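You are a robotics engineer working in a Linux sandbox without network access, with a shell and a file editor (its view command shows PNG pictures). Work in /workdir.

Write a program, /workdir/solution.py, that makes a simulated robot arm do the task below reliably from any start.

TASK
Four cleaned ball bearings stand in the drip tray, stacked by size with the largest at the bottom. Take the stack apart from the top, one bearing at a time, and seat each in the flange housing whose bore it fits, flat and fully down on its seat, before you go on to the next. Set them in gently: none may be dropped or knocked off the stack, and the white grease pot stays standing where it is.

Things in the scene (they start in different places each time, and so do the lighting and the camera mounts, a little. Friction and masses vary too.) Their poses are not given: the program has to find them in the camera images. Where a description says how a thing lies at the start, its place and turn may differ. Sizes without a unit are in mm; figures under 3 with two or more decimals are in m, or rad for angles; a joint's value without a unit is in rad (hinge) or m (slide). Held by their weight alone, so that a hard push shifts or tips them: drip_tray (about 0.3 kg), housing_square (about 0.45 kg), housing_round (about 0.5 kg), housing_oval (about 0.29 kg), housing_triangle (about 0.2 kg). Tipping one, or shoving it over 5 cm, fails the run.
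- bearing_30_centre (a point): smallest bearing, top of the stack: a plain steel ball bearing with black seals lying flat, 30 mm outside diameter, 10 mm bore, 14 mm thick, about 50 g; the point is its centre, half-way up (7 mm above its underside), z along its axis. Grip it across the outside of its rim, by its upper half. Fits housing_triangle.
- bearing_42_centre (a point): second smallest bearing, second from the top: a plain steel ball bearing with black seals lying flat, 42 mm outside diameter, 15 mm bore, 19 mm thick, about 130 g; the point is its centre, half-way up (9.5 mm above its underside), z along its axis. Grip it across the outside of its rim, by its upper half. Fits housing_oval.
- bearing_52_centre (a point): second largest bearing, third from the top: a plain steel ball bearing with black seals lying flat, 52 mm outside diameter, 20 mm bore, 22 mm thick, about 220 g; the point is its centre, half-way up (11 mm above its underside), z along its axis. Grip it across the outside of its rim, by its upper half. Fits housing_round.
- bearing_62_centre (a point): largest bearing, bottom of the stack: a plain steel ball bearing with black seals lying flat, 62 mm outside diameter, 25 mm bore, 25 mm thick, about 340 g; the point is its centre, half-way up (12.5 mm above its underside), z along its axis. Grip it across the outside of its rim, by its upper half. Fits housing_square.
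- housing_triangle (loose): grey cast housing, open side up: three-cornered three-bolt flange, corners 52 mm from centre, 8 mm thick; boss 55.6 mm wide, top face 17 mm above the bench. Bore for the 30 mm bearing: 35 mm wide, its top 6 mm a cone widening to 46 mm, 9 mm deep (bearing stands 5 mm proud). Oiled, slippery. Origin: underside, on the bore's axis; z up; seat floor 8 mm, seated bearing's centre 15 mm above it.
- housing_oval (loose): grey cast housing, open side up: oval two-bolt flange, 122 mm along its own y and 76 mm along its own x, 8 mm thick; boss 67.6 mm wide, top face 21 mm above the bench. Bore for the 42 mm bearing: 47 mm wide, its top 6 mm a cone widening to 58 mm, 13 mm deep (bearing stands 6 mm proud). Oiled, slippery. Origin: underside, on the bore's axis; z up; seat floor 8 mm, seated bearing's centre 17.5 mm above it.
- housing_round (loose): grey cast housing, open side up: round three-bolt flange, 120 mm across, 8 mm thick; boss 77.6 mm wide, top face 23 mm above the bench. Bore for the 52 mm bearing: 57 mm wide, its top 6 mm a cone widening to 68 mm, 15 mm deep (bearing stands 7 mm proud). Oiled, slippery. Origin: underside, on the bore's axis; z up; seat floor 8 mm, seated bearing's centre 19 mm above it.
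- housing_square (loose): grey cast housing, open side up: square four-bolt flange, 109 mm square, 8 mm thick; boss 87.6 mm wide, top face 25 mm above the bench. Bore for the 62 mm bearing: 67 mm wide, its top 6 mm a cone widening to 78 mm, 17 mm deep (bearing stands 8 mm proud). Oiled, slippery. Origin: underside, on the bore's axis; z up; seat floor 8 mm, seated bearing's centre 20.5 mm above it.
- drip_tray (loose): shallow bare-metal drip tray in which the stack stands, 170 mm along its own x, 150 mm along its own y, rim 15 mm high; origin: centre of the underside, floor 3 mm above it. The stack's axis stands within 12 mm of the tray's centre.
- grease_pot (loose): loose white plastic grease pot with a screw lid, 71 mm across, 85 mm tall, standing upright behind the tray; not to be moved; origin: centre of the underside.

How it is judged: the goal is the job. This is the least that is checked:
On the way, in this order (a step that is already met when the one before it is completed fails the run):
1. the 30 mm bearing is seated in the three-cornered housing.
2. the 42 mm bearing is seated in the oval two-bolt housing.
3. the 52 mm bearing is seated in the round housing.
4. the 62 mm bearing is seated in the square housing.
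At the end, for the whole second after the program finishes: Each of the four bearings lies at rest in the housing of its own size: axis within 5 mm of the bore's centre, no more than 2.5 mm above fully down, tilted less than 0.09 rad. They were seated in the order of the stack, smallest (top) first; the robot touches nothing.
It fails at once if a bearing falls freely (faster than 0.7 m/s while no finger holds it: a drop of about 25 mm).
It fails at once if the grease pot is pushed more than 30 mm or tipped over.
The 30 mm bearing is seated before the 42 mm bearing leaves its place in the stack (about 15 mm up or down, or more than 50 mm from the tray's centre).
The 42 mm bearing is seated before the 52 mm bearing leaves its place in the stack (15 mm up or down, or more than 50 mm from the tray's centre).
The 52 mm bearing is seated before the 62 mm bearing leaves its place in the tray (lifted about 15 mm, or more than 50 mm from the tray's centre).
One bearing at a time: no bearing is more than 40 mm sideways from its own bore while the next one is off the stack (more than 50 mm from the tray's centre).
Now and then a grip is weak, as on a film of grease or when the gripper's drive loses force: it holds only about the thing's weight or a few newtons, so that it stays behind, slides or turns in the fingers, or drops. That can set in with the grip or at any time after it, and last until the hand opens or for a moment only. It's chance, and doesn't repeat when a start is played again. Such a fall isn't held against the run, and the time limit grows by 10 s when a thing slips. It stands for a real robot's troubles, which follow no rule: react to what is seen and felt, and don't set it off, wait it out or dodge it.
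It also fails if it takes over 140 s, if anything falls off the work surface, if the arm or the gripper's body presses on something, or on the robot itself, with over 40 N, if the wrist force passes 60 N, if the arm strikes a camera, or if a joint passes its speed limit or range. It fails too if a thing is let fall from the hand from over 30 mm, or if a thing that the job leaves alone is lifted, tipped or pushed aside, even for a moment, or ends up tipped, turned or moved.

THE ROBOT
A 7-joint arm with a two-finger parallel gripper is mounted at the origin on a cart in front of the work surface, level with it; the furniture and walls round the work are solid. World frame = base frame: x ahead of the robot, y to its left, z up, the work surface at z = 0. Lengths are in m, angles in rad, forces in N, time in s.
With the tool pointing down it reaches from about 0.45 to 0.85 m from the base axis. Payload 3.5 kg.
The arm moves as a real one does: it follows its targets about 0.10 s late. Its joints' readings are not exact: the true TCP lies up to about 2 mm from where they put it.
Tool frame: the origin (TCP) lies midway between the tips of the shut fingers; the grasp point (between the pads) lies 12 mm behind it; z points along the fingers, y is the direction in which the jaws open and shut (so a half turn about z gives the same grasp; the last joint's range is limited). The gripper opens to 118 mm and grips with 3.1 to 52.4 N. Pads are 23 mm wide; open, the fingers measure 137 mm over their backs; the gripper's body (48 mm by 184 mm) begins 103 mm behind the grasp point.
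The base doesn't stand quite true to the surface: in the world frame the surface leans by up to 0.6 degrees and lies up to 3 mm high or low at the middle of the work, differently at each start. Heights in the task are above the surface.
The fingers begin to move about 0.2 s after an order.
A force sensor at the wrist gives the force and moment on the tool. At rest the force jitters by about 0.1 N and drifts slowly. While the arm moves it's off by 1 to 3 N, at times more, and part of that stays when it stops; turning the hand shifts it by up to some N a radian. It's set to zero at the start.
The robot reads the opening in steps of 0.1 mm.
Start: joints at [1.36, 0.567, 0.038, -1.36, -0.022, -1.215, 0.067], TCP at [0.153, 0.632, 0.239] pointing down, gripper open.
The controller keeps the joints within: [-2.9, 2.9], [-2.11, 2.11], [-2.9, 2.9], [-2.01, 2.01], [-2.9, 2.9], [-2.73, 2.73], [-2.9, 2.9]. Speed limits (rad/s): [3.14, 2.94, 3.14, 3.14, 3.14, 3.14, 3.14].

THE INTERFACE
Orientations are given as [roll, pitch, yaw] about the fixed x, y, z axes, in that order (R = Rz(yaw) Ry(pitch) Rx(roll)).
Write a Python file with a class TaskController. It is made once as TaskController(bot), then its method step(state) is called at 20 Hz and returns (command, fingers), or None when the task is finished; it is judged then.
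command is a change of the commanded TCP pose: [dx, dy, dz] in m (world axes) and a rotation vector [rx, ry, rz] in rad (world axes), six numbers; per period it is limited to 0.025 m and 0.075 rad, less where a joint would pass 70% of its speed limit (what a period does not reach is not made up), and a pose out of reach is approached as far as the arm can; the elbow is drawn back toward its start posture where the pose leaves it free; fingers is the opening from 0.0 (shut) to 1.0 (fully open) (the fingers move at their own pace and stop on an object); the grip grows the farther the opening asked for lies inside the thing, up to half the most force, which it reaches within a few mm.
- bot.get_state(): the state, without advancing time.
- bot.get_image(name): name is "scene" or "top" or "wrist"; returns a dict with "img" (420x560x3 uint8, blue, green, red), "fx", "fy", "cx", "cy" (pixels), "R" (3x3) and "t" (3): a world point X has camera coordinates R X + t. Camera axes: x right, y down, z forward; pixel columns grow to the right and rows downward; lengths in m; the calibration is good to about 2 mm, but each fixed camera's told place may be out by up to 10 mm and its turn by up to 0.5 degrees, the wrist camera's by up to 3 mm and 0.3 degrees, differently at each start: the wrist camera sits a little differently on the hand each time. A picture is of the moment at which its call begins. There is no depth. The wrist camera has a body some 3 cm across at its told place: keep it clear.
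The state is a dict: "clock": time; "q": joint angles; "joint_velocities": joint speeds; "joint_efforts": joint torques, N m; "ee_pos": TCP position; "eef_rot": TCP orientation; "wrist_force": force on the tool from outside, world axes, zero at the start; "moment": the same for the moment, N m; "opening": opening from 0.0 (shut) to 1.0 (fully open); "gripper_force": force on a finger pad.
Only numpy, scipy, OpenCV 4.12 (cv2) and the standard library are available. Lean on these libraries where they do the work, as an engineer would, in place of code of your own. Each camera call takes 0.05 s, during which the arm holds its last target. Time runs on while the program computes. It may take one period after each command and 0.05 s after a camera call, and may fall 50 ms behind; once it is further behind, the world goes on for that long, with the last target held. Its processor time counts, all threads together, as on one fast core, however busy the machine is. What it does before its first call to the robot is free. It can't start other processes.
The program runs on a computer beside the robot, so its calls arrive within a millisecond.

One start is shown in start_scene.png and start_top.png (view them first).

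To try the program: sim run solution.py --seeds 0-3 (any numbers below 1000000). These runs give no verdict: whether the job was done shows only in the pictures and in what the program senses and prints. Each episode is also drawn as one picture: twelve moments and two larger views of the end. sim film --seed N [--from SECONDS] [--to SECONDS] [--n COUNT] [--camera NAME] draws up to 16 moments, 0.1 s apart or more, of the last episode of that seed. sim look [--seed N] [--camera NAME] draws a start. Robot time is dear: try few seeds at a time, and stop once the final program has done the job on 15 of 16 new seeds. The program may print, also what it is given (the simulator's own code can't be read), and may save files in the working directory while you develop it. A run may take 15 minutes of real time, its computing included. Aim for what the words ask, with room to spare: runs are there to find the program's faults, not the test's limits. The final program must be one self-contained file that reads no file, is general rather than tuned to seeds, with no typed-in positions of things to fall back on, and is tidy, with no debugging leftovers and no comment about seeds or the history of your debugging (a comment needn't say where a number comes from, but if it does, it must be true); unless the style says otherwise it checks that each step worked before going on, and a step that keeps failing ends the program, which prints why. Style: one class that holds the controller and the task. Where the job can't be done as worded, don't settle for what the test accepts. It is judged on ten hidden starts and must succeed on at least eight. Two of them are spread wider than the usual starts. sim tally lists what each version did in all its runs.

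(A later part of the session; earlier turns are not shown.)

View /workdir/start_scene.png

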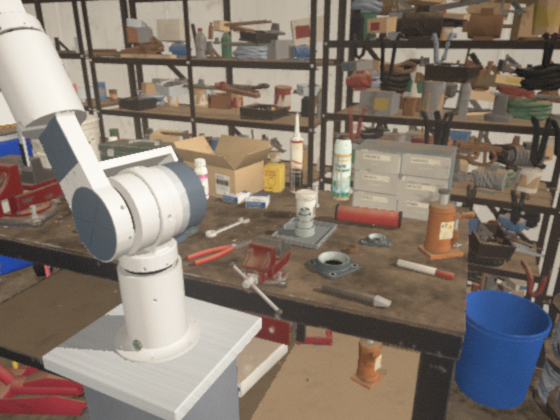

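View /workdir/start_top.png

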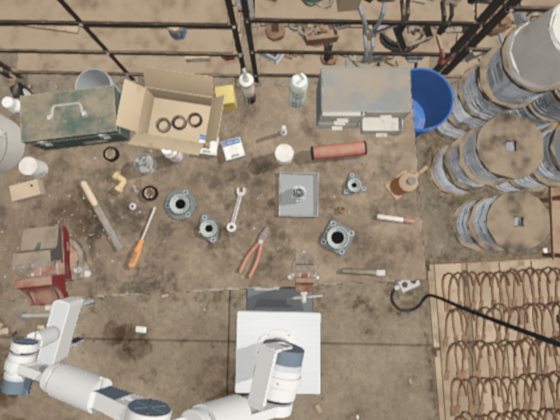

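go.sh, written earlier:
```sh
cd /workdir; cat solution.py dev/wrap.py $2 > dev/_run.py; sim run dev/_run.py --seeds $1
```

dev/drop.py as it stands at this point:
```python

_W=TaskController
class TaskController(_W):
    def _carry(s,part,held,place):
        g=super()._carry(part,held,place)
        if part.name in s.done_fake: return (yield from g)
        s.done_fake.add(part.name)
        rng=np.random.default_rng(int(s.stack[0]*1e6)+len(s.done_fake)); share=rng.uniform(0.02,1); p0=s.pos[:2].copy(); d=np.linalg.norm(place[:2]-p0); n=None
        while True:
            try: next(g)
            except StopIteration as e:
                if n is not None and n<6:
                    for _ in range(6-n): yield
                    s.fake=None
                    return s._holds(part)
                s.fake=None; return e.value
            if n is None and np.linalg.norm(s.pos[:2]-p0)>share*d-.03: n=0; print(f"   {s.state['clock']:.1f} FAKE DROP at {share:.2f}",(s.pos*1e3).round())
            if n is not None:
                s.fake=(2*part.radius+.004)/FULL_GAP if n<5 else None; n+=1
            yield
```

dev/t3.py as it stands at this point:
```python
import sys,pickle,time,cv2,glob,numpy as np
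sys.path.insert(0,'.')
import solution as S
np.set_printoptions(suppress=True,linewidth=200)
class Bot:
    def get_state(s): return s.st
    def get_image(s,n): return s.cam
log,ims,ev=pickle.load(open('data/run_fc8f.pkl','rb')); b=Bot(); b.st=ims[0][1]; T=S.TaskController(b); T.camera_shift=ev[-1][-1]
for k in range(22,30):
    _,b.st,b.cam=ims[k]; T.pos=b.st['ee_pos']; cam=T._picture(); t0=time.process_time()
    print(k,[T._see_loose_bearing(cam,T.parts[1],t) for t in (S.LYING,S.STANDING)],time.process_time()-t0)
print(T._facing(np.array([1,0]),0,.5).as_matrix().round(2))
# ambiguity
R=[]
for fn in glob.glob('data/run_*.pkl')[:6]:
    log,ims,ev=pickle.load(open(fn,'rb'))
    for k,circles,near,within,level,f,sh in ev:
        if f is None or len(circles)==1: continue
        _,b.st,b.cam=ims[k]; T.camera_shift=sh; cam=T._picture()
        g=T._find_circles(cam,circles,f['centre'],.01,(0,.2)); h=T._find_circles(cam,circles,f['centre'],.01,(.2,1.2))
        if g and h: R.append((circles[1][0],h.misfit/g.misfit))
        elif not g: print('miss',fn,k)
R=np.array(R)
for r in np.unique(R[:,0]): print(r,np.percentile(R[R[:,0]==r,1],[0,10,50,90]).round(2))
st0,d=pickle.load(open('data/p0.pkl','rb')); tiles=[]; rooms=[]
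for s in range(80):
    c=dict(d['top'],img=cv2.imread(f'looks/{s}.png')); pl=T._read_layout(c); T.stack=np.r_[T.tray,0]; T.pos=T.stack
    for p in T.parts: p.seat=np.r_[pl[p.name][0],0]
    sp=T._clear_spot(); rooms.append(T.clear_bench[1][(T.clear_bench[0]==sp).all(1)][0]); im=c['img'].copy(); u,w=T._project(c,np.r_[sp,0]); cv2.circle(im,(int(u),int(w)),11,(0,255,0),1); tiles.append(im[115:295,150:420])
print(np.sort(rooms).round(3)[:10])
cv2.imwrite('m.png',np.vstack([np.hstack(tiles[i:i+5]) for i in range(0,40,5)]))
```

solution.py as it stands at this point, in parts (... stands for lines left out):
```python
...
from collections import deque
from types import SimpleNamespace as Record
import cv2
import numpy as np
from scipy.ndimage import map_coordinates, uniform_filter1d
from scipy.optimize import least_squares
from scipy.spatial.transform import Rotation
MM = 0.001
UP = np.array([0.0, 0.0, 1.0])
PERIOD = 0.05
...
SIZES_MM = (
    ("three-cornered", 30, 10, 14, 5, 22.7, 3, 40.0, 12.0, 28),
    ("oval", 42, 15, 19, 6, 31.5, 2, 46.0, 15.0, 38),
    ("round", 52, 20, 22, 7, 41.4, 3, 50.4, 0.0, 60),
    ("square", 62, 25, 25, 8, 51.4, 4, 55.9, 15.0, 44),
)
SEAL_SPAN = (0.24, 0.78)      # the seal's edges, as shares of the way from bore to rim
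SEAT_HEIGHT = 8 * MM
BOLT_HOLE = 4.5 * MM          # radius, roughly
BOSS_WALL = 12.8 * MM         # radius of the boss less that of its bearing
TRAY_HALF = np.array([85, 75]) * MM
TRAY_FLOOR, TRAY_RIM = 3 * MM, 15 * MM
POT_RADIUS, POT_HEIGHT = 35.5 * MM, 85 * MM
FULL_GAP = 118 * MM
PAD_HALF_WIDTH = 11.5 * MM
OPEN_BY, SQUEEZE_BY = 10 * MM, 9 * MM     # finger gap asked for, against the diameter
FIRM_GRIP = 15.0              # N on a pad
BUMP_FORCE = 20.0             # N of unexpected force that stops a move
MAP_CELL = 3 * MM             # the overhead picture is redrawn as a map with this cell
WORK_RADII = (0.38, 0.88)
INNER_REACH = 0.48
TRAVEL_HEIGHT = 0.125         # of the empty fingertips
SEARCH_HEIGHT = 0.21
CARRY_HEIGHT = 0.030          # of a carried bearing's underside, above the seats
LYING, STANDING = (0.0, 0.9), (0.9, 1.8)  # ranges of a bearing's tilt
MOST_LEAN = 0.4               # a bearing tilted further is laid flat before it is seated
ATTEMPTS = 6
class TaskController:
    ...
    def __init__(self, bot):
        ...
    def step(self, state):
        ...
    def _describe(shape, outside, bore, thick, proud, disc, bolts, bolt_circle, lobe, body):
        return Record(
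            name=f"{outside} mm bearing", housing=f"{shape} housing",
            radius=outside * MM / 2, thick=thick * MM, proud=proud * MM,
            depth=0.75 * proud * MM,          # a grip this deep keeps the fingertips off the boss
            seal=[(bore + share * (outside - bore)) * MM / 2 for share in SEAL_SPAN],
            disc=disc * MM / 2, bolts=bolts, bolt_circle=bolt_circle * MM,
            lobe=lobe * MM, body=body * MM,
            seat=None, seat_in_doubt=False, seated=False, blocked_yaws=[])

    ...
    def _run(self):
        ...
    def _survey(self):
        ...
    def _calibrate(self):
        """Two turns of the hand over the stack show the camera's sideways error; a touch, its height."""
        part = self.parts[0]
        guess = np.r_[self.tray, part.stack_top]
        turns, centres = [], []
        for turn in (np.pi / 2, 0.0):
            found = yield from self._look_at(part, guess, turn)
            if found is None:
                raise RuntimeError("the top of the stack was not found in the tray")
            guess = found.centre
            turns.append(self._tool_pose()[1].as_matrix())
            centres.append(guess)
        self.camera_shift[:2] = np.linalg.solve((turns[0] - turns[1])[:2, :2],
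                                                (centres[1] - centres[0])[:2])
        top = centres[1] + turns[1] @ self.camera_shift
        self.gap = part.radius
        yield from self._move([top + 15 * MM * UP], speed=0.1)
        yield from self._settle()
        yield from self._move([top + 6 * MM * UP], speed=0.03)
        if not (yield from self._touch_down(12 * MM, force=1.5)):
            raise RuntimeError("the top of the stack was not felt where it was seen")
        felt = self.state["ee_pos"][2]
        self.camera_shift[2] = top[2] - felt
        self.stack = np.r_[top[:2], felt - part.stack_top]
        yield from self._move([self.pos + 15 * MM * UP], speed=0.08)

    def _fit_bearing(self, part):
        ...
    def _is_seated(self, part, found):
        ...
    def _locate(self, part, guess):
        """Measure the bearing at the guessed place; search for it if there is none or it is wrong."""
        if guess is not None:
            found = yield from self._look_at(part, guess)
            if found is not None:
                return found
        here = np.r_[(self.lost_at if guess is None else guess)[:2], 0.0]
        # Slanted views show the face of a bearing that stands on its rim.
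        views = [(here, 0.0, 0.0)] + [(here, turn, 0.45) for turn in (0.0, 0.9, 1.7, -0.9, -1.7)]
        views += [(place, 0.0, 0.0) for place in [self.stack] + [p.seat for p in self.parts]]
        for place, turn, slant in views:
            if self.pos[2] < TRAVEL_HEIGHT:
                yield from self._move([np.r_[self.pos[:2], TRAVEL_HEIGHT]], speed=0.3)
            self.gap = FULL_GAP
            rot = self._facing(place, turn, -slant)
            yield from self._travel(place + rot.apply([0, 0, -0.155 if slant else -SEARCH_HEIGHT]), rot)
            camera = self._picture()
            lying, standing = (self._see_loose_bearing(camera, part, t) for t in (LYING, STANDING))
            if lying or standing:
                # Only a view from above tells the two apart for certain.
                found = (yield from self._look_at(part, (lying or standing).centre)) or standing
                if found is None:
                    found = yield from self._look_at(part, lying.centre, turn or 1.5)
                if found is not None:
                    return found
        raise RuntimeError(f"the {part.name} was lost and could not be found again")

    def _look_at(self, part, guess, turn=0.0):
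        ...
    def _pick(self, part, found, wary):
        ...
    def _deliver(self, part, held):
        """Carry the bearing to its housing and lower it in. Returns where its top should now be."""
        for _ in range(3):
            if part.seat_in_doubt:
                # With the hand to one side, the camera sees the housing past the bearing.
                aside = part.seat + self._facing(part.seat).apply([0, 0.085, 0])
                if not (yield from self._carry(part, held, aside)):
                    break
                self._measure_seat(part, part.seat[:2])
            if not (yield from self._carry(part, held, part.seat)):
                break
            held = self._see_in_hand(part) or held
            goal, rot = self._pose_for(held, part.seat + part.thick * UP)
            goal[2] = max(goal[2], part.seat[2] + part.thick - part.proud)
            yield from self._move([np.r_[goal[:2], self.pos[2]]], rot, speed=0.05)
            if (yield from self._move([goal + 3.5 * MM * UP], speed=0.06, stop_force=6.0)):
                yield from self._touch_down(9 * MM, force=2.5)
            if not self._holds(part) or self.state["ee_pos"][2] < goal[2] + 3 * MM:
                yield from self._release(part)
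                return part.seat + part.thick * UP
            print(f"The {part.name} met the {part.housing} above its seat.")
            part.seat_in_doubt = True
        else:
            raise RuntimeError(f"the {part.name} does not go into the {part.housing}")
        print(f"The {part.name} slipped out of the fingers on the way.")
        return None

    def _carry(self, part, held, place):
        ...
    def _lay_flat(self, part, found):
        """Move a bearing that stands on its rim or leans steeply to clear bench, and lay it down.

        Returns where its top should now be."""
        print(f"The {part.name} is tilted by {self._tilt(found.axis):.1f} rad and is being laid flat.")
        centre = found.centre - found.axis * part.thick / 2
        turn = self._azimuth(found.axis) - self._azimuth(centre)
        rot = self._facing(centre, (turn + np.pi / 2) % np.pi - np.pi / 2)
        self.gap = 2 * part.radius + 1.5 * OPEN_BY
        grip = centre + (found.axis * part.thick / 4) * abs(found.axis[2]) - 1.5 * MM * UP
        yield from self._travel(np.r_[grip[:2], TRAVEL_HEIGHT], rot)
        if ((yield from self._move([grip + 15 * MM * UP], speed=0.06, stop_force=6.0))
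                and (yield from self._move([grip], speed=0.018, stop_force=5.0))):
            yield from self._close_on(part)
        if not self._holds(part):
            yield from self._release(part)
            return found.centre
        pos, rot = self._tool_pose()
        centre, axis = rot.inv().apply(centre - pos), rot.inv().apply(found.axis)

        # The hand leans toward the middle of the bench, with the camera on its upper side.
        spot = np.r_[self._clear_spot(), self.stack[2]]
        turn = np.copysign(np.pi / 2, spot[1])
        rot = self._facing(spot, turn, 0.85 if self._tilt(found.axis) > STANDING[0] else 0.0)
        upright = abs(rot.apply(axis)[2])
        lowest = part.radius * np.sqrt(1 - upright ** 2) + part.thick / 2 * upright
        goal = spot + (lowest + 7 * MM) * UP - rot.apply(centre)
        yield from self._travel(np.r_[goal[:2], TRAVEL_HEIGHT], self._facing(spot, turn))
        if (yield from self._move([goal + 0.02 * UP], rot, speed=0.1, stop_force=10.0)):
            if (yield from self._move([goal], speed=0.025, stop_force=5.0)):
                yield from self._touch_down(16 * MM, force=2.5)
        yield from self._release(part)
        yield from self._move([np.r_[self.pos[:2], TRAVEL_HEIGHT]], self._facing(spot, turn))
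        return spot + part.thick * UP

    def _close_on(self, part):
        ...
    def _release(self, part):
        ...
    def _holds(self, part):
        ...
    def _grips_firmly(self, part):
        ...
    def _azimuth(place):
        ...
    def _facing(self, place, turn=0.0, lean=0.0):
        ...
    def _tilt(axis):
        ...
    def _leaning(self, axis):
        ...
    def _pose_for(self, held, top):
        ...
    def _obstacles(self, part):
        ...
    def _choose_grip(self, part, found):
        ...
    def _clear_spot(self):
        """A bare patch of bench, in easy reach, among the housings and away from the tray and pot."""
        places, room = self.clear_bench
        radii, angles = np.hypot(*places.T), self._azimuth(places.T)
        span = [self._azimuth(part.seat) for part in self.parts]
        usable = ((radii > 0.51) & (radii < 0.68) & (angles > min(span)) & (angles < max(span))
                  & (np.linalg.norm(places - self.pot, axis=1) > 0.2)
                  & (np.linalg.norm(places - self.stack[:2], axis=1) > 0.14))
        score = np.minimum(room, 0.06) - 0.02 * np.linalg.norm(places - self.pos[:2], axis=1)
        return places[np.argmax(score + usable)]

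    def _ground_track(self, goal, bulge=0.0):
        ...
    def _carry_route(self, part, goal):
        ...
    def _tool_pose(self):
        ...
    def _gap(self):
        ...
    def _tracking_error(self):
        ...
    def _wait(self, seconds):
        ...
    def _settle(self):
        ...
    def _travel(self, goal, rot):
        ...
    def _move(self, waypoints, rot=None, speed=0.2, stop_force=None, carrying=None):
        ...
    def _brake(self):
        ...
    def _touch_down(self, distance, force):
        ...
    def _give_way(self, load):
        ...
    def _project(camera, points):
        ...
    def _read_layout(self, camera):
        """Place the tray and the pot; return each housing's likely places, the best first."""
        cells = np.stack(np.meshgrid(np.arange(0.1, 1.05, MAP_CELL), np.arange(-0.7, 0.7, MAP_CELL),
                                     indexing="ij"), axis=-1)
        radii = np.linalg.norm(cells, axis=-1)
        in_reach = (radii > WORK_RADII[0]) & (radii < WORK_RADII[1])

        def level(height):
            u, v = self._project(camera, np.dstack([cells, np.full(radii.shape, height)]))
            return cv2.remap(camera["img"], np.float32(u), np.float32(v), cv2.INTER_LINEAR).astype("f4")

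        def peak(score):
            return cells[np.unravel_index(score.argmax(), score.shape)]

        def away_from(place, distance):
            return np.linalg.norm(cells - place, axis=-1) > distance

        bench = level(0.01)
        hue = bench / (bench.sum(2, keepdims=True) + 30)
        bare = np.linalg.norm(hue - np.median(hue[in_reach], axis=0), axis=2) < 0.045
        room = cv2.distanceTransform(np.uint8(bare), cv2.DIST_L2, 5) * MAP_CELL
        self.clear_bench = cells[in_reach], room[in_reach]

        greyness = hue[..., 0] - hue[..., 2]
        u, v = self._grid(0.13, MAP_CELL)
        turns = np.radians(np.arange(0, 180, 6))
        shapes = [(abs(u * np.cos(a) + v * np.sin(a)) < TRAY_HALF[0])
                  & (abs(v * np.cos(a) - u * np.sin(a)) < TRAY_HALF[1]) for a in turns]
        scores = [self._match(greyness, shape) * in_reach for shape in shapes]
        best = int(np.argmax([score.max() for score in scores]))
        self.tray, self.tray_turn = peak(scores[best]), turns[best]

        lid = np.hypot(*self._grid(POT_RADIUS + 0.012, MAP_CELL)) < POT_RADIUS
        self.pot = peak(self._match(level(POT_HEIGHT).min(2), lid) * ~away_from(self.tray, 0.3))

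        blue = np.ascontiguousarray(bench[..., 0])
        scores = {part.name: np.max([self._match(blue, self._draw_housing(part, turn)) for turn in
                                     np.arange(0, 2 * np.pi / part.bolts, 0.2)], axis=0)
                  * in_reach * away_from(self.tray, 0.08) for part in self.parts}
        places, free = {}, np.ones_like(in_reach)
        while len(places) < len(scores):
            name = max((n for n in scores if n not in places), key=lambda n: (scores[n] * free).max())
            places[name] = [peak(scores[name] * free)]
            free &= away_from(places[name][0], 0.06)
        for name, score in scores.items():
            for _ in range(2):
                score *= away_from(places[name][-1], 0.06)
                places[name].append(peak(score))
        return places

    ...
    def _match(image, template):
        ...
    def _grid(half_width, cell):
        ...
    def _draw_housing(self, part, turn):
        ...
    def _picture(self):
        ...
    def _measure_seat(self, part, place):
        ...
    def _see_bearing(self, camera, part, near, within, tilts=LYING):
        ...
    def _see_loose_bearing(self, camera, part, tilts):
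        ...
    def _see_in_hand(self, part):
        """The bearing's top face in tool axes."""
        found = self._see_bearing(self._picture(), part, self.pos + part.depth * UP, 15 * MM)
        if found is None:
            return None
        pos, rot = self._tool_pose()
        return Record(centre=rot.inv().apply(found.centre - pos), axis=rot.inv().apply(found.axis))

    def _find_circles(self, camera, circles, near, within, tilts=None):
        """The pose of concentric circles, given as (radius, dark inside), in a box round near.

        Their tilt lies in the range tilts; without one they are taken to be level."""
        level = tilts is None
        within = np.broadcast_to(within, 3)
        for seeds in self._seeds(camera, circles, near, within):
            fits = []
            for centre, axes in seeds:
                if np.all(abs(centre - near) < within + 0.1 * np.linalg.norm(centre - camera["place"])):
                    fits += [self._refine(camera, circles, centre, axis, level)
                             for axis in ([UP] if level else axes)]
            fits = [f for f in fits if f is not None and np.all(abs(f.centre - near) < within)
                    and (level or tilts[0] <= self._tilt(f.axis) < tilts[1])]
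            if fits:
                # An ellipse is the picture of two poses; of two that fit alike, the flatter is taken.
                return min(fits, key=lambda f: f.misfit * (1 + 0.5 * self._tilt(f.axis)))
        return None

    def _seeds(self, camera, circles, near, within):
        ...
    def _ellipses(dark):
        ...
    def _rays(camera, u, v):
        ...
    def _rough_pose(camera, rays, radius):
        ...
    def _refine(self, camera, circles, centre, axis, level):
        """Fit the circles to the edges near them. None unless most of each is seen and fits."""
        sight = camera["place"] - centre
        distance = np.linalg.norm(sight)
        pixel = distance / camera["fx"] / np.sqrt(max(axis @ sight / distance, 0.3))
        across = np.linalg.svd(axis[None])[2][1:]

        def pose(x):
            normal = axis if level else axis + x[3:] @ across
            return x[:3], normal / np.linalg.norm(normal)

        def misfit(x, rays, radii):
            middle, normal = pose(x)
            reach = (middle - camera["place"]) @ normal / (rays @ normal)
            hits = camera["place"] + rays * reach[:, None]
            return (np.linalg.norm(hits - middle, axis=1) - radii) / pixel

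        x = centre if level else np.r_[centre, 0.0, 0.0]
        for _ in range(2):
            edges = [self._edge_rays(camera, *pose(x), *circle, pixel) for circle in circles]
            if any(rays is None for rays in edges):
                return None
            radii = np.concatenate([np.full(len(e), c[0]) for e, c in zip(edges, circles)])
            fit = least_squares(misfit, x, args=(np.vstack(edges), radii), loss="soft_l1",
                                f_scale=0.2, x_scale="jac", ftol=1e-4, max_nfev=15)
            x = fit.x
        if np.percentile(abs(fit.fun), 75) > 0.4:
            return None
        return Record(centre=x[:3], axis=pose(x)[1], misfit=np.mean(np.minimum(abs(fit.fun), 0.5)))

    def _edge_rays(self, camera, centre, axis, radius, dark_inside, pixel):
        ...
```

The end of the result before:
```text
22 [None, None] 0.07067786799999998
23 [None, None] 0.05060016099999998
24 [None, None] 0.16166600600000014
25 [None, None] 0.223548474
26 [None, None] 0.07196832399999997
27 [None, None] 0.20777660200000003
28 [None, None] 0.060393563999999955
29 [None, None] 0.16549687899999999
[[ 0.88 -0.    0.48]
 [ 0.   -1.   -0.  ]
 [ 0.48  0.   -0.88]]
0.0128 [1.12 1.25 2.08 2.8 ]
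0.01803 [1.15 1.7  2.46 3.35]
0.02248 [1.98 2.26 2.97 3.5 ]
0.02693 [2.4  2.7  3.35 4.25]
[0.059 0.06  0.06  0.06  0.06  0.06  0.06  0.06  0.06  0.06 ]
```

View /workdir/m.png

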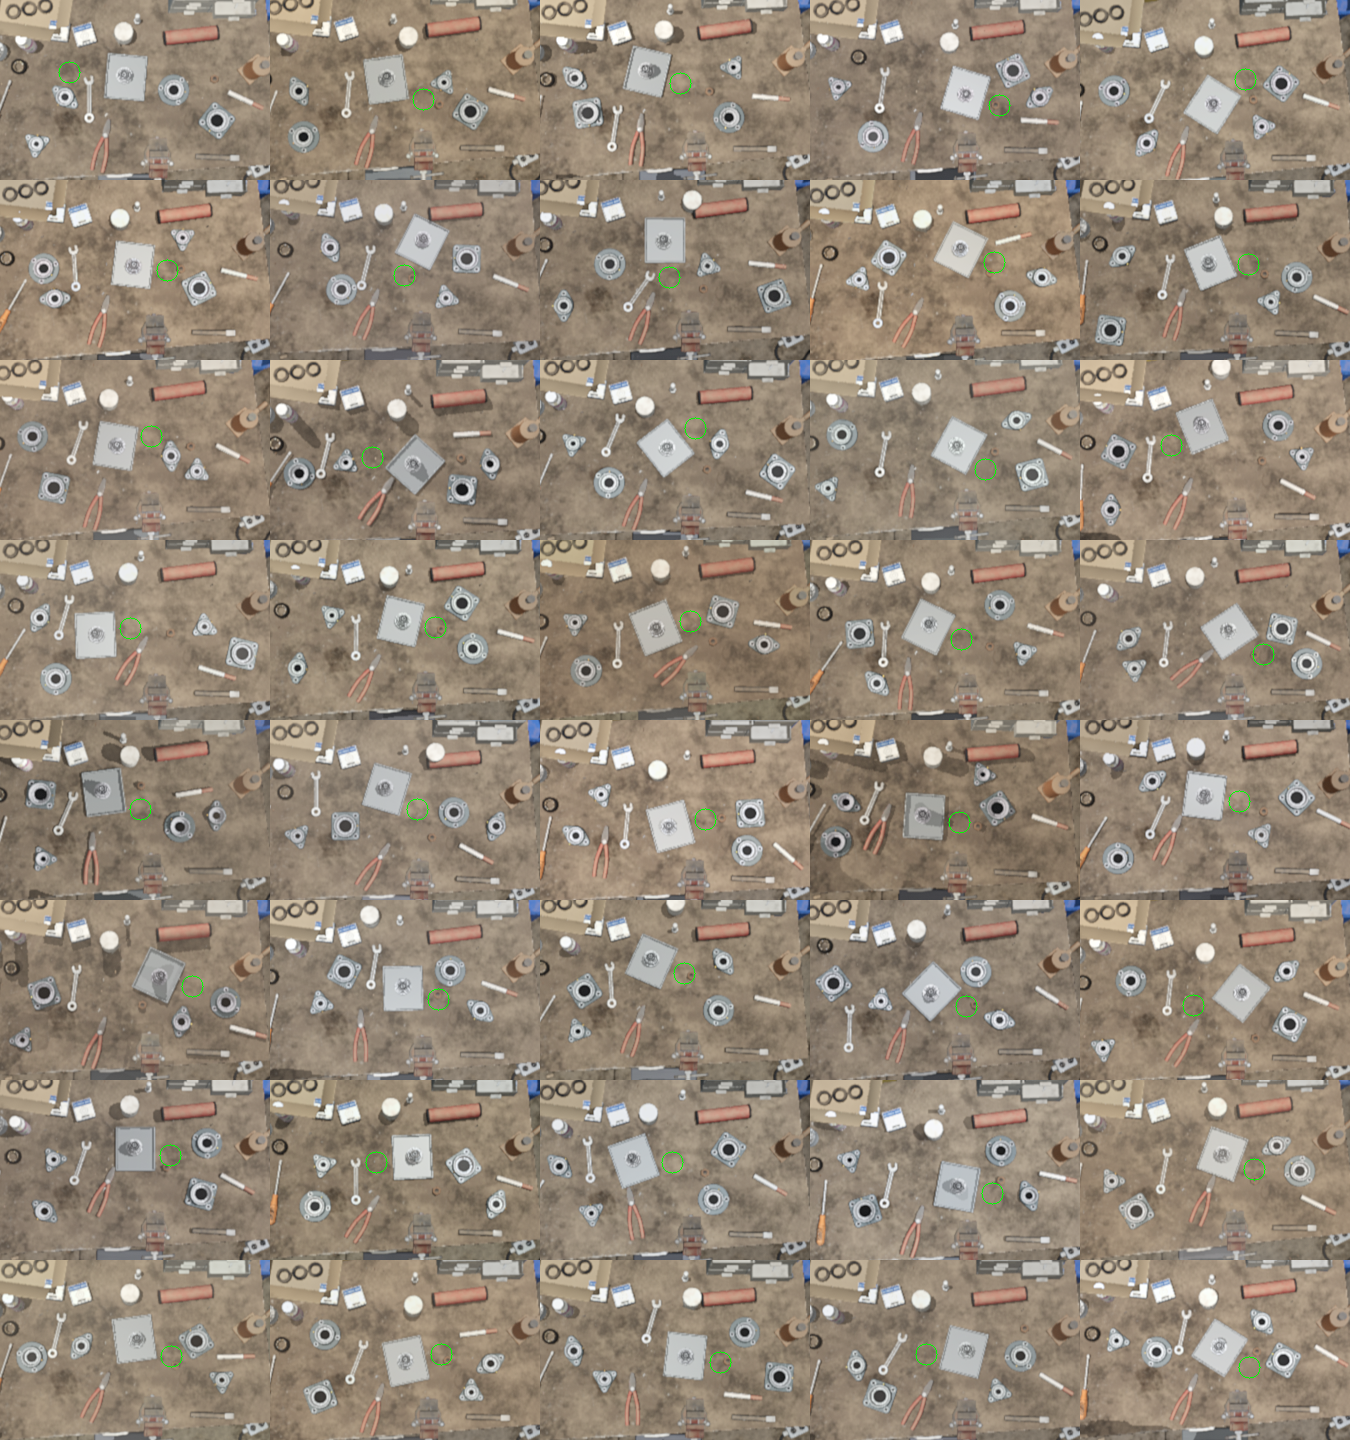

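```bash
cd /workdir; python3 - <<'E'
s=open('solution.py').read()
s=s.replace('''        bare = np.linalg.norm(hue - np.median(hue[in_reach], axis=0), axis=2) < 0.045
''','''        bare = ((np.linalg.norm(hue - np.median(hue[in_reach], axis=0), axis=2) < 0.045)
                & (np.linalg.norm(hue - cv2.GaussianBlur(hue, (0, 0), 5), axis=2) < 0.02))
''').replace("self.stack[:2], axis=1) > 0.14","self.stack[:2], axis=1) > 0.17")
open('solution.py','w').write(s)
E
sed -i "s/glob.glob('data\/run_\*.pkl')\[:6\]/glob.glob('data\/run_*.pkl')[:1]/" dev/t3.py; python3 dev/t3.py | tail -1
cat > dev/rim.py <<'E'

_W=TaskController
class TaskController(_W):
    def _carry(s,part,held,place):
        if part.name in s.done_fake or len(s.done_fake)>=2: return (yield from super()._carry(part,held,place))
        s.done_fake.add(part.name)
        rng=np.random.default_rng(int(s.stack[0]*1e6)+len(s.done_fake)); k=rng.integers(4); a=s.tray_turn+k*np.pi/2; d=np.array([np.cos(a),np.sin(a)])
        p=s.tray+d*(TRAY_HALF[k%2]-.75*part.radius)+np.array([-d[1],d[0]])*rng.uniform(-.04,.04)
        yield from s._move([np.r_[s.pos[:2],.09],np.r_[p,.09]]); yield from s._wait(.2)
        print(f"   {s.state['clock']:.1f} FAKE DROP",(s.pos*1e3).round()); s.gap=2*part.radius+.006; yield from s._wait(.5); s.lost_at=s.pos
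        return False
    def _run(s):
        s.parts_all=s.parts
        try:
            yield from s._survey()
            for part in s.parts[:2]: yield from s._fit_bearing(part)
        except RuntimeError as e: print('Stopped',e)
E
bash dev/go.sh 11-13 dev/rim.py
```

View /workdir/m.png

```text
[0.053 0.055 0.055 0.057 0.059 0.059 0.059 0.059 0.06  0.06 ]
seed 11: ran (86.55 s, 0.7 s of it while the program computed)
  peaks (forces smoothed over 0.04 s; joint_speed as a share of its limit): {'wrist_N': 12.29, 'joint_speed': 0.32}
  printed:
       24.3 held [-0.7  0.4 -2.6] [ 0.016 -0.005] 27.7 26.2
       25.3 FAKE DROP [553.   2.  90.]
    The 30 mm bearing slipped out of the fingers on the way.
       28.7 found [544.   -0.3  13.5] [-0.    0.01  1.  ]
    The grip on the 30 mm bearing did not build up.
          peakF 1.9
       39.0 found [544.4  -0.3  13.9] [-0.01  0.    1.  ]
       46.0 held [-0.6  0.3 -2.5] [ 0.008 -0.005] 27.7 26.2
       48.9 held [-0.4  0.3 -3. ] [0.001 0.003] 27.7 26.2
       50.6 release: underside-seat 0.5
          peakF 9.4
       seen vs seat [-1.2 -0.1 -0.7] 0.518
    The 30 mm bearing is tilted by 0.5 rad and is being laid flat.
       57.9 release: underside-seat -1.3
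          peakF 12.6
       seen vs seat [-1.4 -0.1 -0.1] 0.007
    60.5 s: the 30 mm bearing is seated in the three-cornered housing.
       66.4 held [ 0.4  0.3 -4.6] [ 0.    -0.004] 40.3 26.2
       67.6 FAKE DROP [ 569. -103.   90.]
    The 42 mm bearing slipped out of the fingers on the way.
       72.2 found [561.8 -93.4  19.1] [-0. -0.  1.]
       78.7 held [ 0.5  0.3 -4.9] [ 0.001 -0.008] 40.3 26.2
       81.1 held [ 0.5  0.2 -4.9] [ 0.004 -0.007] 40.3 26.2
       82.8 release: underside-seat 0.1
          peakF 7.9
       seen vs seat [-0.9  0.6  0.2] 0.002
    85.1 s: the 42 mm bearing is seated in the oval housing.
    id fc8f shift [ 2.4 -0.3 -1.2]
    low pad force at [] [] 0
seed 12: ran (80.54 s, 0.64 s of it while the program computed)
  peaks (forces smoothed over 0.04 s; joint_speed as a share of its limit): {'wrist_N': 9.63, 'joint_speed': 0.32}
  printed:
       25.8 held [-0.9  0.5 -3. ] [ 0.015 -0.002] 27.8 26.2
       26.8 FAKE DROP [511. -45.  90.]
    The 30 mm bearing slipped out of the fingers on the way.
       30.7 found [524.9 -32.7  18.1] [-0.01 -0.01  1.  ]
    The grip on the 30 mm bearing did not build up.
          peakF 0.8
       39.0 found [525.  -32.9  17.5] [ 0.01 -0.    1.  ]
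       45.8 held [-0.5  0.4 -2.6] [ 0.014 -0.001] 27.5 25.9
       49.7 held [-0.4  0.4 -2.8] [0.006 0.001] 27.5 25.9
       51.3 release: underside-seat 1.0
          peakF 4.9
       seen vs seat [-0.5  0.6  1.2] 0.014
    54.2 s: the 30 mm bearing is seated in the three-cornered housing.
       60.7 held [-0.4  0.4 -4.4] [-0.003  0.001] 40.2 26.2
       61.9 FAKE DROP [534. -64.  90.]
    The 42 mm bearing slipped out of the fingers on the way.
       65.4 found [540.3 -56.8  23.6] [-0.01  0.    1.  ]
       72.6 held [-0.4  0.3 -4.2] [-0.    -0.004] 40.2 26.2
       75.1 held [-0.4  0.4 -4.2] [-0.003 -0.   ] 40.2 26.2
       76.5 release: underside-seat 1.3
          peakF 7.4
       seen vs seat [-0.7  1.1  1.6] 0.008
    79.1 s: the 42 mm bearing is seated in the oval housing.
    id a0d8 shift [-1.   1.2  1.5]
    low pad force at [] [] 0
seed 13: ran (73.99 s, 0.59 s of it while the program computed)
  peaks (forces smoothed over 0.04 s; joint_speed as a share of its limit): {'wrist_N': 9.88, 'joint_speed': 0.33}
  printed:
       25.0 held [ 0.2  0.2 -3.2] [ 0.03  -0.001] 28.0 26.2
       26.1 FAKE DROP [ 536. -131.   90.]
    The 30 mm bearing slipped out of the fingers on the way.
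       29.5 found [ 551.3 -110.2   16.7] [0.02 0.   1.  ]
       36.2 held [ 0.5  0.1 -4. ] [ 0.006 -0.006] 28.2 26.2
       41.3 held [ 0.2  0.2 -3.6] [ 0.022 -0.003] 28.2 26.2
       43.5 release: underside-seat -0.4
          peakF 6.1
       seen vs seat [0.1 0.7 1.8] 0.015
    45.5 s: the 30 mm bearing is seated in the three-cornered housing.
       52.4 held [-0.4  0.2 -4.7] [0.015 0.002] 40.4 26.2
       53.6 FAKE DROP [ 547. -132.   90.]
    The 42 mm bearing slipped out of the fingers on the way.
       57.2 found [ 554.6 -117.8   22.4] [-0. -0.  1.]
       65.1 held [ 0.   0.2 -4.3] [0.01  0.014] 40.3 26.2
       68.0 held [-0.   0.2 -4.2] [0.003 0.011] 40.3 26.2
       69.9 release: underside-seat -0.3
          peakF 3.0
       seen vs seat [0.8 0.5 0.1] 0.004
    72.5 s: the 42 mm bearing is seated in the oval housing.
    id 29df shift [-0.2 -1.1  0.8]
    low pad force at [] [] 0
seed 11 drawn, picture: /workdir/pics/film_20_11.png
seed 12 drawn, picture: /workdir/pics/film_20_12.png
seed 13 drawn, picture: /workdir/pics/film_20_13.png
3 run
```

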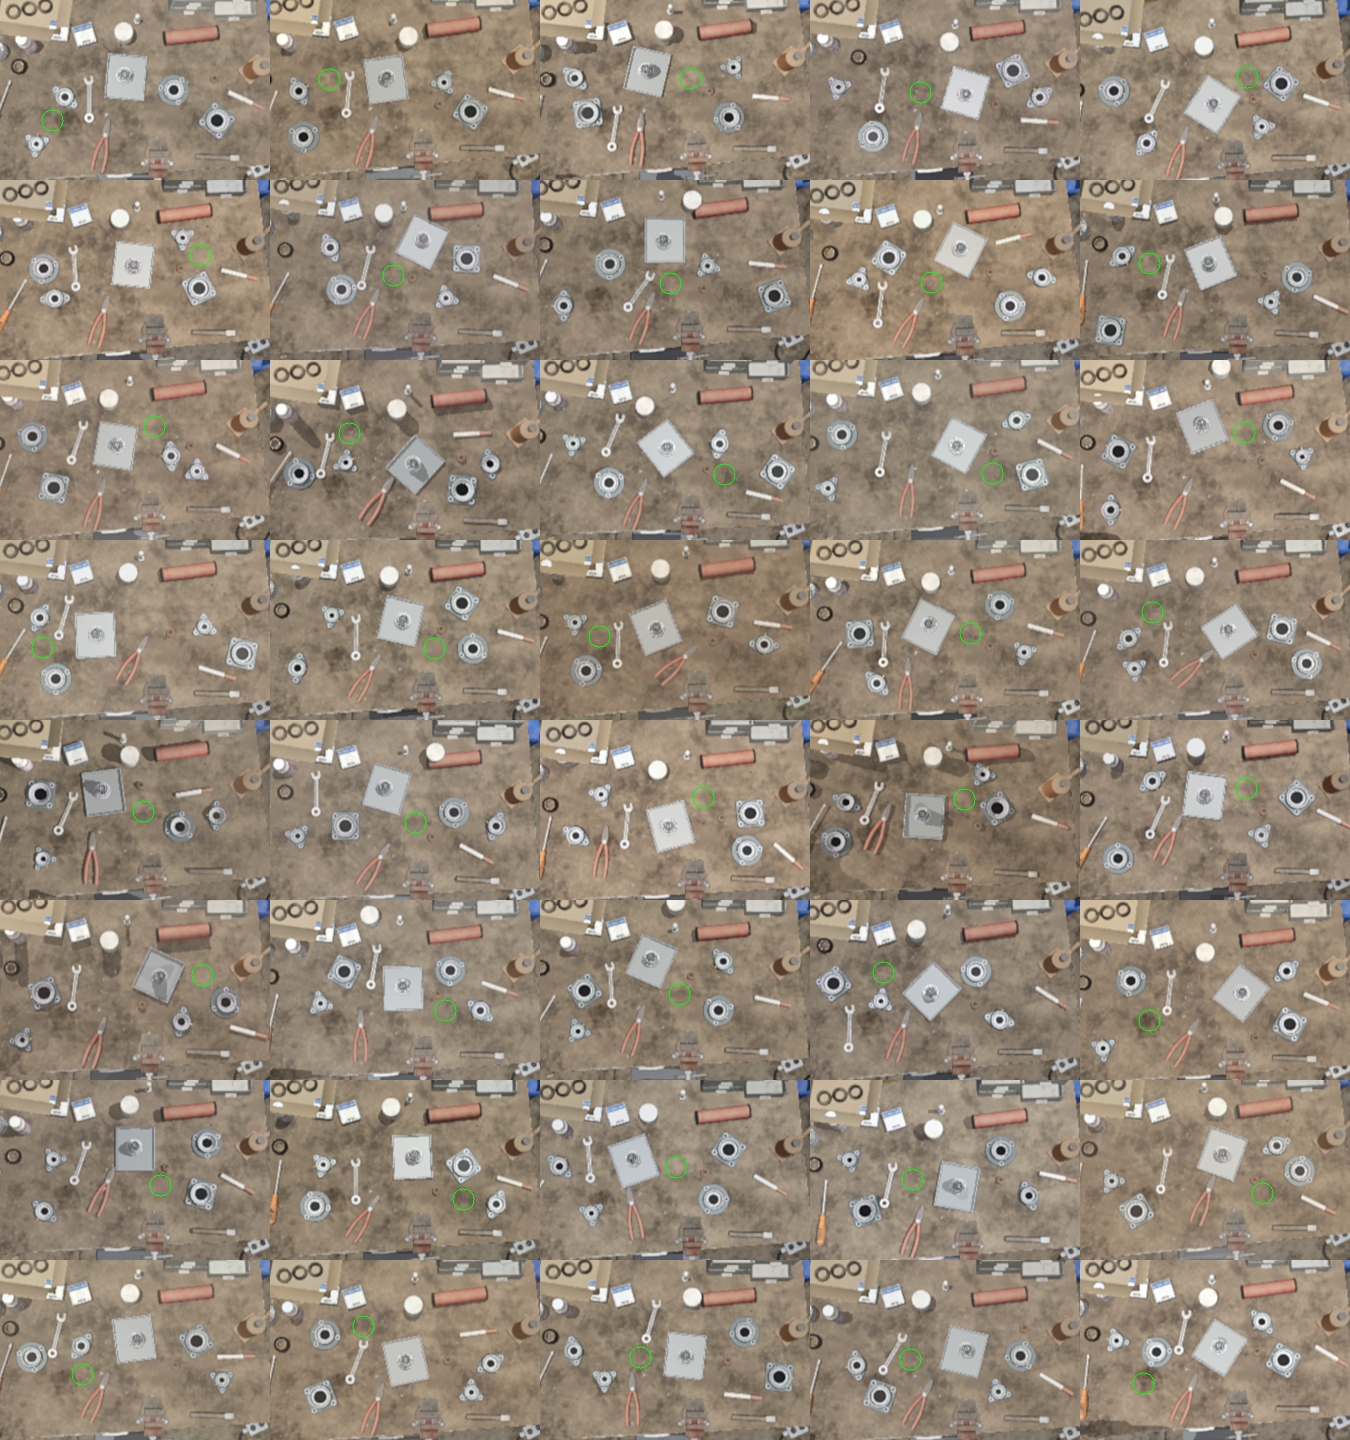

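```bash
cd /workdir; python3 -c "
import pickle,numpy as np,cv2
np.set_printoptions(suppress=True,linewidth=200)
for i,a,b in [('fc8f',34,36.3),('a0d8',35,36.8),('a0d8',44,46)]:
 log,ims,ev=pickle.load(open(f'data/run_{i}.pkl','rb'))
 for k,circles,near,within,level,f,sh in ev:
   st=ims[k][1]
   if f and (a-5<st['clock']<b+4): print(round(st['clock'],1),round(circles[-1][0]*2e3),(f['centre']*1e3).round(1),f['axis'].round(2),(st['ee_pos']*1e3).round(1))
 for st,p,g in log:
  t=st['clock']
  if a<t<b and g<.036: print(round(t,2),(p*1000).round(1),((st['ee_pos'])*1000).round(1),st['wrist_force'].round(1),round(g*1e3,1),round(st['opening']*118,1),round(st['gripper_force'],1))
 print()
"
```

```text
32.8 26 [544.7  -0.2  14.1] [-0.01  0.    1.  ] [544.8  -0.1  24.2]
39.0 26 [544.4  -0.3  13.9] [-0.01  0.    1.  ] [544.   -0.4 125. ]
34.68 [544.7  -0.2  10.3] [545.1  -0.   10.8] [-0.4  0.2 -0.1] 35.2 40.0 0.0
34.73 [544.7  -0.2  10.3] [545.   -0.   10.8] [-0.3  0.3 -0.2] 32.9 40.0 0.0
34.78 [544.7  -0.2  10.3] [544.9  -0.1  10.8] [-0.2  0.2 -0.1] 30.5 40.0 0.0
34.83 [544.7  -0.2  10.3] [544.8  -0.1  10.7] [-0.3  0.1  0.1] 28.1 38.5 0.0
34.88 [544.7  -0.2  10.3] [544.8  -0.1  10.7] [-0.2  0.   0. ] 25.8 36.4 0.0
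34.93 [544.7  -0.2  10.3] [544.7  -0.1  10.6] [-0.1  0.   0.1] 23.4 34.2 0.0
34.98 [544.7  -0.2  10.3] [544.6  -0.1  10.6] [-0.   0.3  0.1] 21.0 31.7 0.0
35.03 [544.7  -0.2  10.3] [544.5  -0.1  10.5] [-0.4  0.2  0.2] 21.0 29.4 1.5
35.08 [544.7  -0.2  10.3] [544.5  -0.1  10.5] [0.  0.3 1.2] 21.0 28.0 26.2
35.13 [544.7  -0.2  10.3] [544.4  -0.1  10.5] [0.1 0.3 1.2] 21.0 27.8 26.2
35.18 [544.7  -0.2  10.3] [544.4  -0.1  10.5] [0.1 0.4 1.7] 21.0 27.8 26.2
35.23 [544.7  -0.2  10.3] [544.3  -0.1  10.4] [-0.2  0.3  0.3] 21.0 28.9 4.5

30.7 26 [524.9 -32.7  18.1] [-0.01 -0.01  1.  ] [524.8 -31.7 125.3]
33.7 26 [525.5 -33.5  18.4] [-0.01 -0.01  1.  ] [524.4 -32.7  28.4]
39.0 26 [525.  -32.9  17.5] [ 0.01 -0.    1.  ] [524.9 -32.5 125.3]
35.58 [525.5 -33.5  14.6] [526.  -33.4  15.2] [-0.2  0.7  0. ] 35.2 40.0 0.0
35.62 [525.5 -33.5  14.6] [525.9 -33.4  15.2] [-0.2  0.5  0. ] 32.9 40.0 0.0
35.67 [525.5 -33.5  14.6] [525.9 -33.4  15.3] [-0.1  0.5  0.2] 30.5 40.0 0.0
35.73 [525.5 -33.5  14.6] [525.8 -33.4  15.3] [-0.2  0.5  0.1] 28.1 38.5 0.0
35.77 [525.5 -33.5  14.6] [525.8 -33.4  15.3] [-0.1  0.4  0.2] 25.8 36.4 0.0
35.83 [525.5 -33.5  14.6] [525.6 -33.4  15.1] [-0.   0.4  0.1] 23.4 34.2 0.0
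35.88 [525.5 -33.5  14.6] [525.5 -33.4  14.9] [0.2 0.6 0. ] 21.0 31.7 0.0
35.92 [525.5 -33.5  14.6] [525.4 -33.4  14.7] [-0.2  0.3  0.5] 21.0 29.4 1.4
35.98 [525.5 -33.5  14.6] [525.3 -33.4  14.7] [0.2 0.7 2. ] 21.0 27.7 26.2
36.02 [525.5 -33.5  14.6] [525.3 -33.4  14.7] [0.2 0.6 1.2] 21.0 27.7 26.2
36.08 [525.5 -33.5  14.6] [525.2 -33.4  14.7] [-0.1  0.4  0.5] 21.0 27.7 26.2
36.12 [525.5 -33.5  14.6] [525.2 -33.4  14.8] [ 0.1  0.5 -0.2] 21.0 28.7 6.1

39.0 26 [525.  -32.9  17.5] [ 0.01 -0.    1.  ] [524.9 -32.5 125.3]
42.0 26 [525.7 -33.7  18.4] [-0.01 -0.01  1.  ] [525.3 -32.5  27.9]
45.8 26 [525.1 -34.6  25. ] [0.01 0.01 1.  ] [525.4 -33.9  22.3]
49.7 26 [568.4 369.1  50.7] [0. 0. 1.] [568.5 369.7  47.9]
44.02 [525.7 -33.7  14.6] [526.2 -34.   15. ] [-0.1  0.4  0.1] 23.4 34.2 0.0
44.08 [525.7 -33.7  14.6] [526.3 -34.1  15.1] [-0.3  0.3 -0. ] 21.0 31.7 0.0
44.12 [525.7 -33.7  14.6] [526.3 -34.1  15.1] [-0.   0.5 -0.1] 21.0 29.4 1.1
44.17 [525.7 -33.7  14.6] [526.2 -34.2  15.1] [-0.1  0.5 -0.4] 21.0 27.6 26.0
44.23 [525.7 -33.7  14.6] [526.2 -34.2  15.1] [ 0.   0.  -0.6] 21.0 27.5 25.9
44.27 [525.7 -33.7  14.6] [526.2 -34.   15.1] [-0.   0.3 -0.4] 21.0 27.5 25.9
44.33 [525.7 -33.7  14.6] [526.2 -33.7  15.1] [-0.3  0.3 -0.6] 21.0 27.5 25.9
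44.38 [525.7 -33.7  14.7] [526.2 -33.4  15.1] [-0.1  0.2 -0.6] 21.0 27.5 25.9
44.42 [525.7 -33.7  14.9] [526.2 -33.3  15.1] [-0.1  0.5 -0.3] 21.0 27.5 25.9
44.48 [525.7 -33.7  15.2] [526.2 -33.3  15.1] [-0.2  0.4 -0.3] 21.0 27.5 25.9
44.52 [525.7 -33.7  15.9] [526.2 -33.4  15.2] [-0.   0.3 -0.2] 21.0 27.5 25.9
44.58 [525.7 -33.7  16.8] [526.2 -33.5  15.2] [-0.1  0.4 -0.1] 21.0 27.5 25.9
44.62 [525.7 -33.7  17.9] [526.1 -33.7  15.2] [-0.   0.5 -0.2] 21.0 27.5 25.9
44.67 [525.7 -33.7  19.1] [526.1 -33.8  15.3] [-0.5  0.6 -1. ] 21.0 27.5 25.9
44.73 [525.7 -33.7  20.2] [526.1 -34.   16. ] [ 0.3  0.6 -0.9] 21.0 27.5 25.9
44.77 [525.7 -33.7  21.1] [525.4 -33.9  17.6] [ 0.1  0.3 -0.2] 21.0 27.5 25.9
44.83 [525.7 -33.7  21.8] [524.9 -33.7  19.4] [-0.2  0.5 -0.5] 21.0 27.5 25.9
44.88 [525.7 -33.7  22.1] [524.7 -33.5  21.2] [-0.6  0.6 -0.3] 21.0 27.5 25.9
44.92 [525.7 -33.7  22.3] [524.4 -33.3  22.4] [-0.3  0.6 -0.2] 21.0 27.5 25.9
44.98 [525.7 -33.7  22.4] [524.2 -33.3  22.9] [-0.3  0.5 -0.2] 21.0 27.5 25.9
45.02 [525.7 -33.7  22.4] [524.2 -33.3  23. ] [-0.1  0.7 -0.8] 21.0 27.5 25.9
45.08 [525.7 -33.7  22.4] [525.2 -33.3  23.3] [ 0.3  0.6 -0.4] 21.0 27.5 25.9
45.12 [525.7 -33.7  22.4] [526.1 -33.3  23.6] [-0.1  0.7  0.1] 21.0 27.5 25.9
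45.17 [525.7 -33.7  22.4] [526.6 -33.3  23.7] [-0.1  0.3 -0.2] 21.0 27.5 25.9
45.23 [525.7 -33.7  22.4] [526.6 -33.3  23.8] [ 0.1  0.3 -0.3] 21.0 27.5 25.9
45.27 [525.7 -33.7  22.4] [526.6 -33.3  23.8] [-0.3  0.5 -0.3] 21.0 27.5 25.9
45.33 [525.7 -33.7  22.4] [526.6 -33.3  23.8] [-0.4  0.4 -0.4] 21.0 27.5 25.9
45.38 [525.7 -33.7  22.4] [526.6 -33.3  23.8] [-0.3  0.4 -0.4] 21.0 27.5 25.9
45.42 [525.7 -33.7  22.4] [526.6 -33.3  23.8] [-0.2  0.4 -0.3] 21.0 27.5 25.9
45.48 [525.7 -33.7  22.4] [526.6 -33.3  23.8] [-0.1  0.4 -0.4] 21.0 27.5 25.9
45.52 [525.7 -33.7  22.4] [526.6 -33.3  23.8] [-0.1  0.5 -0.5] 21.0 27.5 25.9
45.58 [525.7 -33.7  22.4] [527.  -33.4  23.8] [ 0.   0.4 -0.6] 21.0 27.5 25.9
45.62 [525.7 -33.7  22.4] [527.2 -33.7  23.6] [-0.4  0.2 -0.4] 21.0 27.5 25.9
45.67 [525.7 -33.7  22.4] [527.3 -33.9  23.3] [ 0.   0.1 -0.2] 21.0 27.5 25.9
45.73 [525.7 -33.7  22.4] [527.  -33.9  23. ] [-0.1 -0.2 -0.2] 21.0 27.5 25.9
45.77 [525.7 -33.7  22.4] [526.1 -33.9  22.6] [-0.3  0.1 -0.6] 21.0 27.5 25.9
45.83 [525.7 -33.7  22.4] [525.4 -33.9  22.3] [-0.1  0.3 -0.8] 21.0 27.5 25.9
45.92 [525.7 -33.7  22.4] [525.2 -34.   22.3] [-0.1  0.3 -0.4] 21.0 27.5 25.9
45.98 [525.7 -33.7  22.7] [525.2 -34.   22.3] [-0.1  0.5 -0.3] 21.0 27.5 25.9
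```

```bash
cd /workdir; python3 - <<'E'
s=open('solution.py').read()
def rep(a,b,n=1):
    global s
    assert s.count(a)>=1,a
    s=s.replace(a,b)
def between(a,b,new):
    global s
    i=s.index(a); j=s.index(b,i); s=s[:i]+new+s[j:]
rep("depth=0.75 * proud * MM,          # a grip","depth=(1.5 + 0.55 * proud) * MM,  # a grip")
rep('''                # An ellipse is the picture of two poses; of two that fit alike, the flatter is taken.
                return min(fits, key=lambda f: f.misfit * (1 + 0.5 * self._tilt(f.axis)))
''','''                # An ellipse is the picture of two poses. One that is square to the hand is hardly
                # a coincidence; otherwise the better fit decides.
                square = self.rot.apply(-UP)
                return min(fits, key=lambda f: (f.axis @ square < np.cos(0.1), f.misfit))
''')
rep('''        if found is None:
            return None
        pos, rot = self._tool_pose()
        return Record(centre=rot.inv().apply(found.centre - pos), axis=rot.inv().apply(found.axis))
''','''        if found is None or found.axis @ self.rot.apply(-UP) < np.cos(MOST_LEAN):
            return None
        return self._in_tool_axes(found)

    def _in_tool_axes(self, face):
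        pos, rot = self._tool_pose()
        return Record(centre=rot.inv().apply(face.centre - pos), axis=rot.inv().apply(face.axis))
''')
rep('''"""The bearing's top face in tool axes."""''','''"""The bearing's top face in tool axes, if it is seen between the fingers and not askew."""''')
between("        pos, rot = self._tool_pose()\n        centre, axis = rot.inv()","        # The hand leans toward",'''        lean = 0.85 if self._tilt(found.axis) > STANDING[0] else 0.0
        return (yield from self._set_aside(part, self._in_tool_axes(found), lean))

    def _set_aside(self, part, held, lean=0.0):
        """Put the held bearing down on clear bench. Returns where its top should now be."""
''')
rep('''        rot = self._facing(spot, turn, 0.85 if self._tilt(found.axis) > STANDING[0] else 0.0)
        upright = abs(rot.apply(axis)[2])
''','''        rot = self._facing(spot, turn, lean)
        upright = abs(rot.apply(held.axis)[2])
''')
rep("- rot.apply(centre)\n","- rot.apply(held.centre - held.axis * part.thick / 2)\n")
rep("        for _ in range(3):\n            if part.seat_in_doubt","        for _ in range(2):\n            if part.seat_in_doubt")
rep('''            raise RuntimeError(f"the {part.name} does not go into the {part.housing}")
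''','''            return (yield from self._set_aside(part, held))
''')
open('solution.py','w').write(s)
E
cat > dev/edge.py <<'E'

_W=TaskController
class TaskController(_W):
    def _carry(s,part,held,place):
        if part.name in s.done_fake or s.parts.index(part) not in s.which: return (yield from super()._carry(part,held,place))
        s.done_fake.add(part.name)
        spot=np.r_[s._clear_spot(),s.stack[2]]; turn=np.copysign(np.pi/2,spot[1])
        yield from s._travel(np.r_[spot[:2],.125],s._facing(spot,turn))
        yield from s._move([np.r_[spot[:2],.125]],s._facing(spot,turn,1.35))
        yield from s._move([np.r_[spot[:2],.088]],speed=.05); yield from s._wait(.3)
        print(f"   {s.state['clock']:.1f} FAKE DROP",(s.pos*1e3).round()); s.gap=2*part.radius+.008; yield from s._wait(.6); s.lost_at=s.pos
        yield from s._move([np.r_[spot[:2],.125]],s._facing(spot,turn))
        return False
    def _run(s):
        try:
            yield from s._survey(); s.which=(0,1)
            for part in s.parts[:2]: yield from s._fit_bearing(part)
        except RuntimeError as e: print('Stopped',e)
E
bash dev/go.sh 1,13 dev/edge.py
```

```text
seed 1: ran (116.52 s, 0.42 s of it while the program computed)
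  peaks (forces smoothed over 0.04 s; joint_speed as a share of its limit): {'wrist_N': 20.97, 'joint_speed': 0.58}
  printed:
       24.4 held [ 0.2  0.5 -4. ] [0.009 0.01 ] 28.2 26.2
       31.8 FAKE DROP [616. 269.  88.]
    The 30 mm bearing slipped out of the fingers on the way.
       42.9 img 13 nothing seen
       42.9 found [615.3 273.2  14.1] [-0.43  0.9  -0.  ]
    The 30 mm bearing is tilted by 1.6 rad and is being laid flat.
          peakF 3.3
       66.6 found [620.2 264.9  12.6] [ 0.01 -0.02  1.  ]
       73.1 held [-0.3  0.6 -4.4] [0.022 0.005] 28.4 26.2
       76.9 held [-0.3  0.6 -4.4] [0.017 0.015] 28.4 26.2
       78.7 release: underside-seat 0.3
          peakF 20.7
       seen vs seat [1.4 2.  0.2] 0.014
    81.4 s: the 30 mm bearing is seated in the three-cornered housing.
       87.2 held [-1.   0.5 -3.9] [0.008 0.006] 40.4 26.2
       94.7 FAKE DROP [616. 269.  88.]
    The 42 mm bearing slipped out of the fingers on the way.
       101.9 found [601.  297.6  18.5] [ 0.   -0.02  1.  ]
       107.8 held [ 0.2  0.6 -5.2] [0.007 0.006] 40.7 26.2
       110.8 held [ 0.3  0.6 -5.2] [0.011 0.008] 40.7 26.2
       112.8 release: underside-seat -1.0
          peakF 7.5
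       seen vs seat [-4.3  2.3 -0.8] 0.012
    115.1 s: the 42 mm bearing is seated in the oval housing.
    id 1e0d shift [1.  3.  0.7]
    low pad force at [] [] 0
seed 13: ran (131.41 s, 0.51 s of it while the program computed)
  peaks (forces smoothed over 0.04 s; joint_speed as a share of its limit): {'wrist_N': 9.88, 'joint_speed': 0.37}
  printed:
    The grip on the 30 mm bearing did not build up.
          peakF 1.1
       31.3 held [-0.   0.2 -3.6] [ 0.027 -0.004] 28.8 9.8
    The 30 mm bearing slipped as it was lifted.
          peakF 0.7
       40.1 held [-0.2  0.2 -3.6] [0.033 0.009] 28.1 26.2
       47.4 FAKE DROP [550. 116.  88.]
    The 30 mm bearing slipped out of the fingers on the way.
       58.3 img 18 nothing seen
       58.3 found [548.1 123.8  17.5] [-0.24  0.97 -0.01]
    The 30 mm bearing is tilted by 1.6 rad and is being laid flat.
          peakF 2.3
       81.2 found [551.5 114.9  14.6] [-0.    0.01  1.  ]
       87.1 held [-0.3  0.2 -4.3] [0.022 0.006] 28.3 26.2
       90.2 held [-0.4  0.3 -4.2] [0.027 0.01 ] 28.3 26.2
       92.2 release: underside-seat -0.3
          peakF 5.8
       seen vs seat [-3.7  1.5  0.9] 0.01
    94.5 s: the 30 mm bearing is seated in the three-cornered housing.
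       101.8 held [ 0.2  0.2 -5.2] [0.02  0.004] 40.5 26.2
       109.2 FAKE DROP [550. 116.  88.]
    The 42 mm bearing slipped out of the fingers on the way.
       115.9 found [543.2 146.6  20.2] [-0.   -0.01  1.  ]
       122.3 held [-0.   0.1 -4.5] [0.011 0.004] 40.3 26.2
       125.9 held [-0.   0.1 -4.5] [0.008 0.005] 40.3 26.2
       127.9 release: underside-seat -0.3
          peakF 6.7
       seen vs seat [0.4 0.1 0.4] 0.007
    129.9 s: the 42 mm bearing is seated in the oval housing.
    id 29df shift [-0.2 -1.1  0.8]
    low pad force at [] [] 0
seed 1 drawn, picture: /workdir/pics/film_22_1.png
seed 13 drawn, picture: /workdir/pics/film_22_13.png
2 run
```

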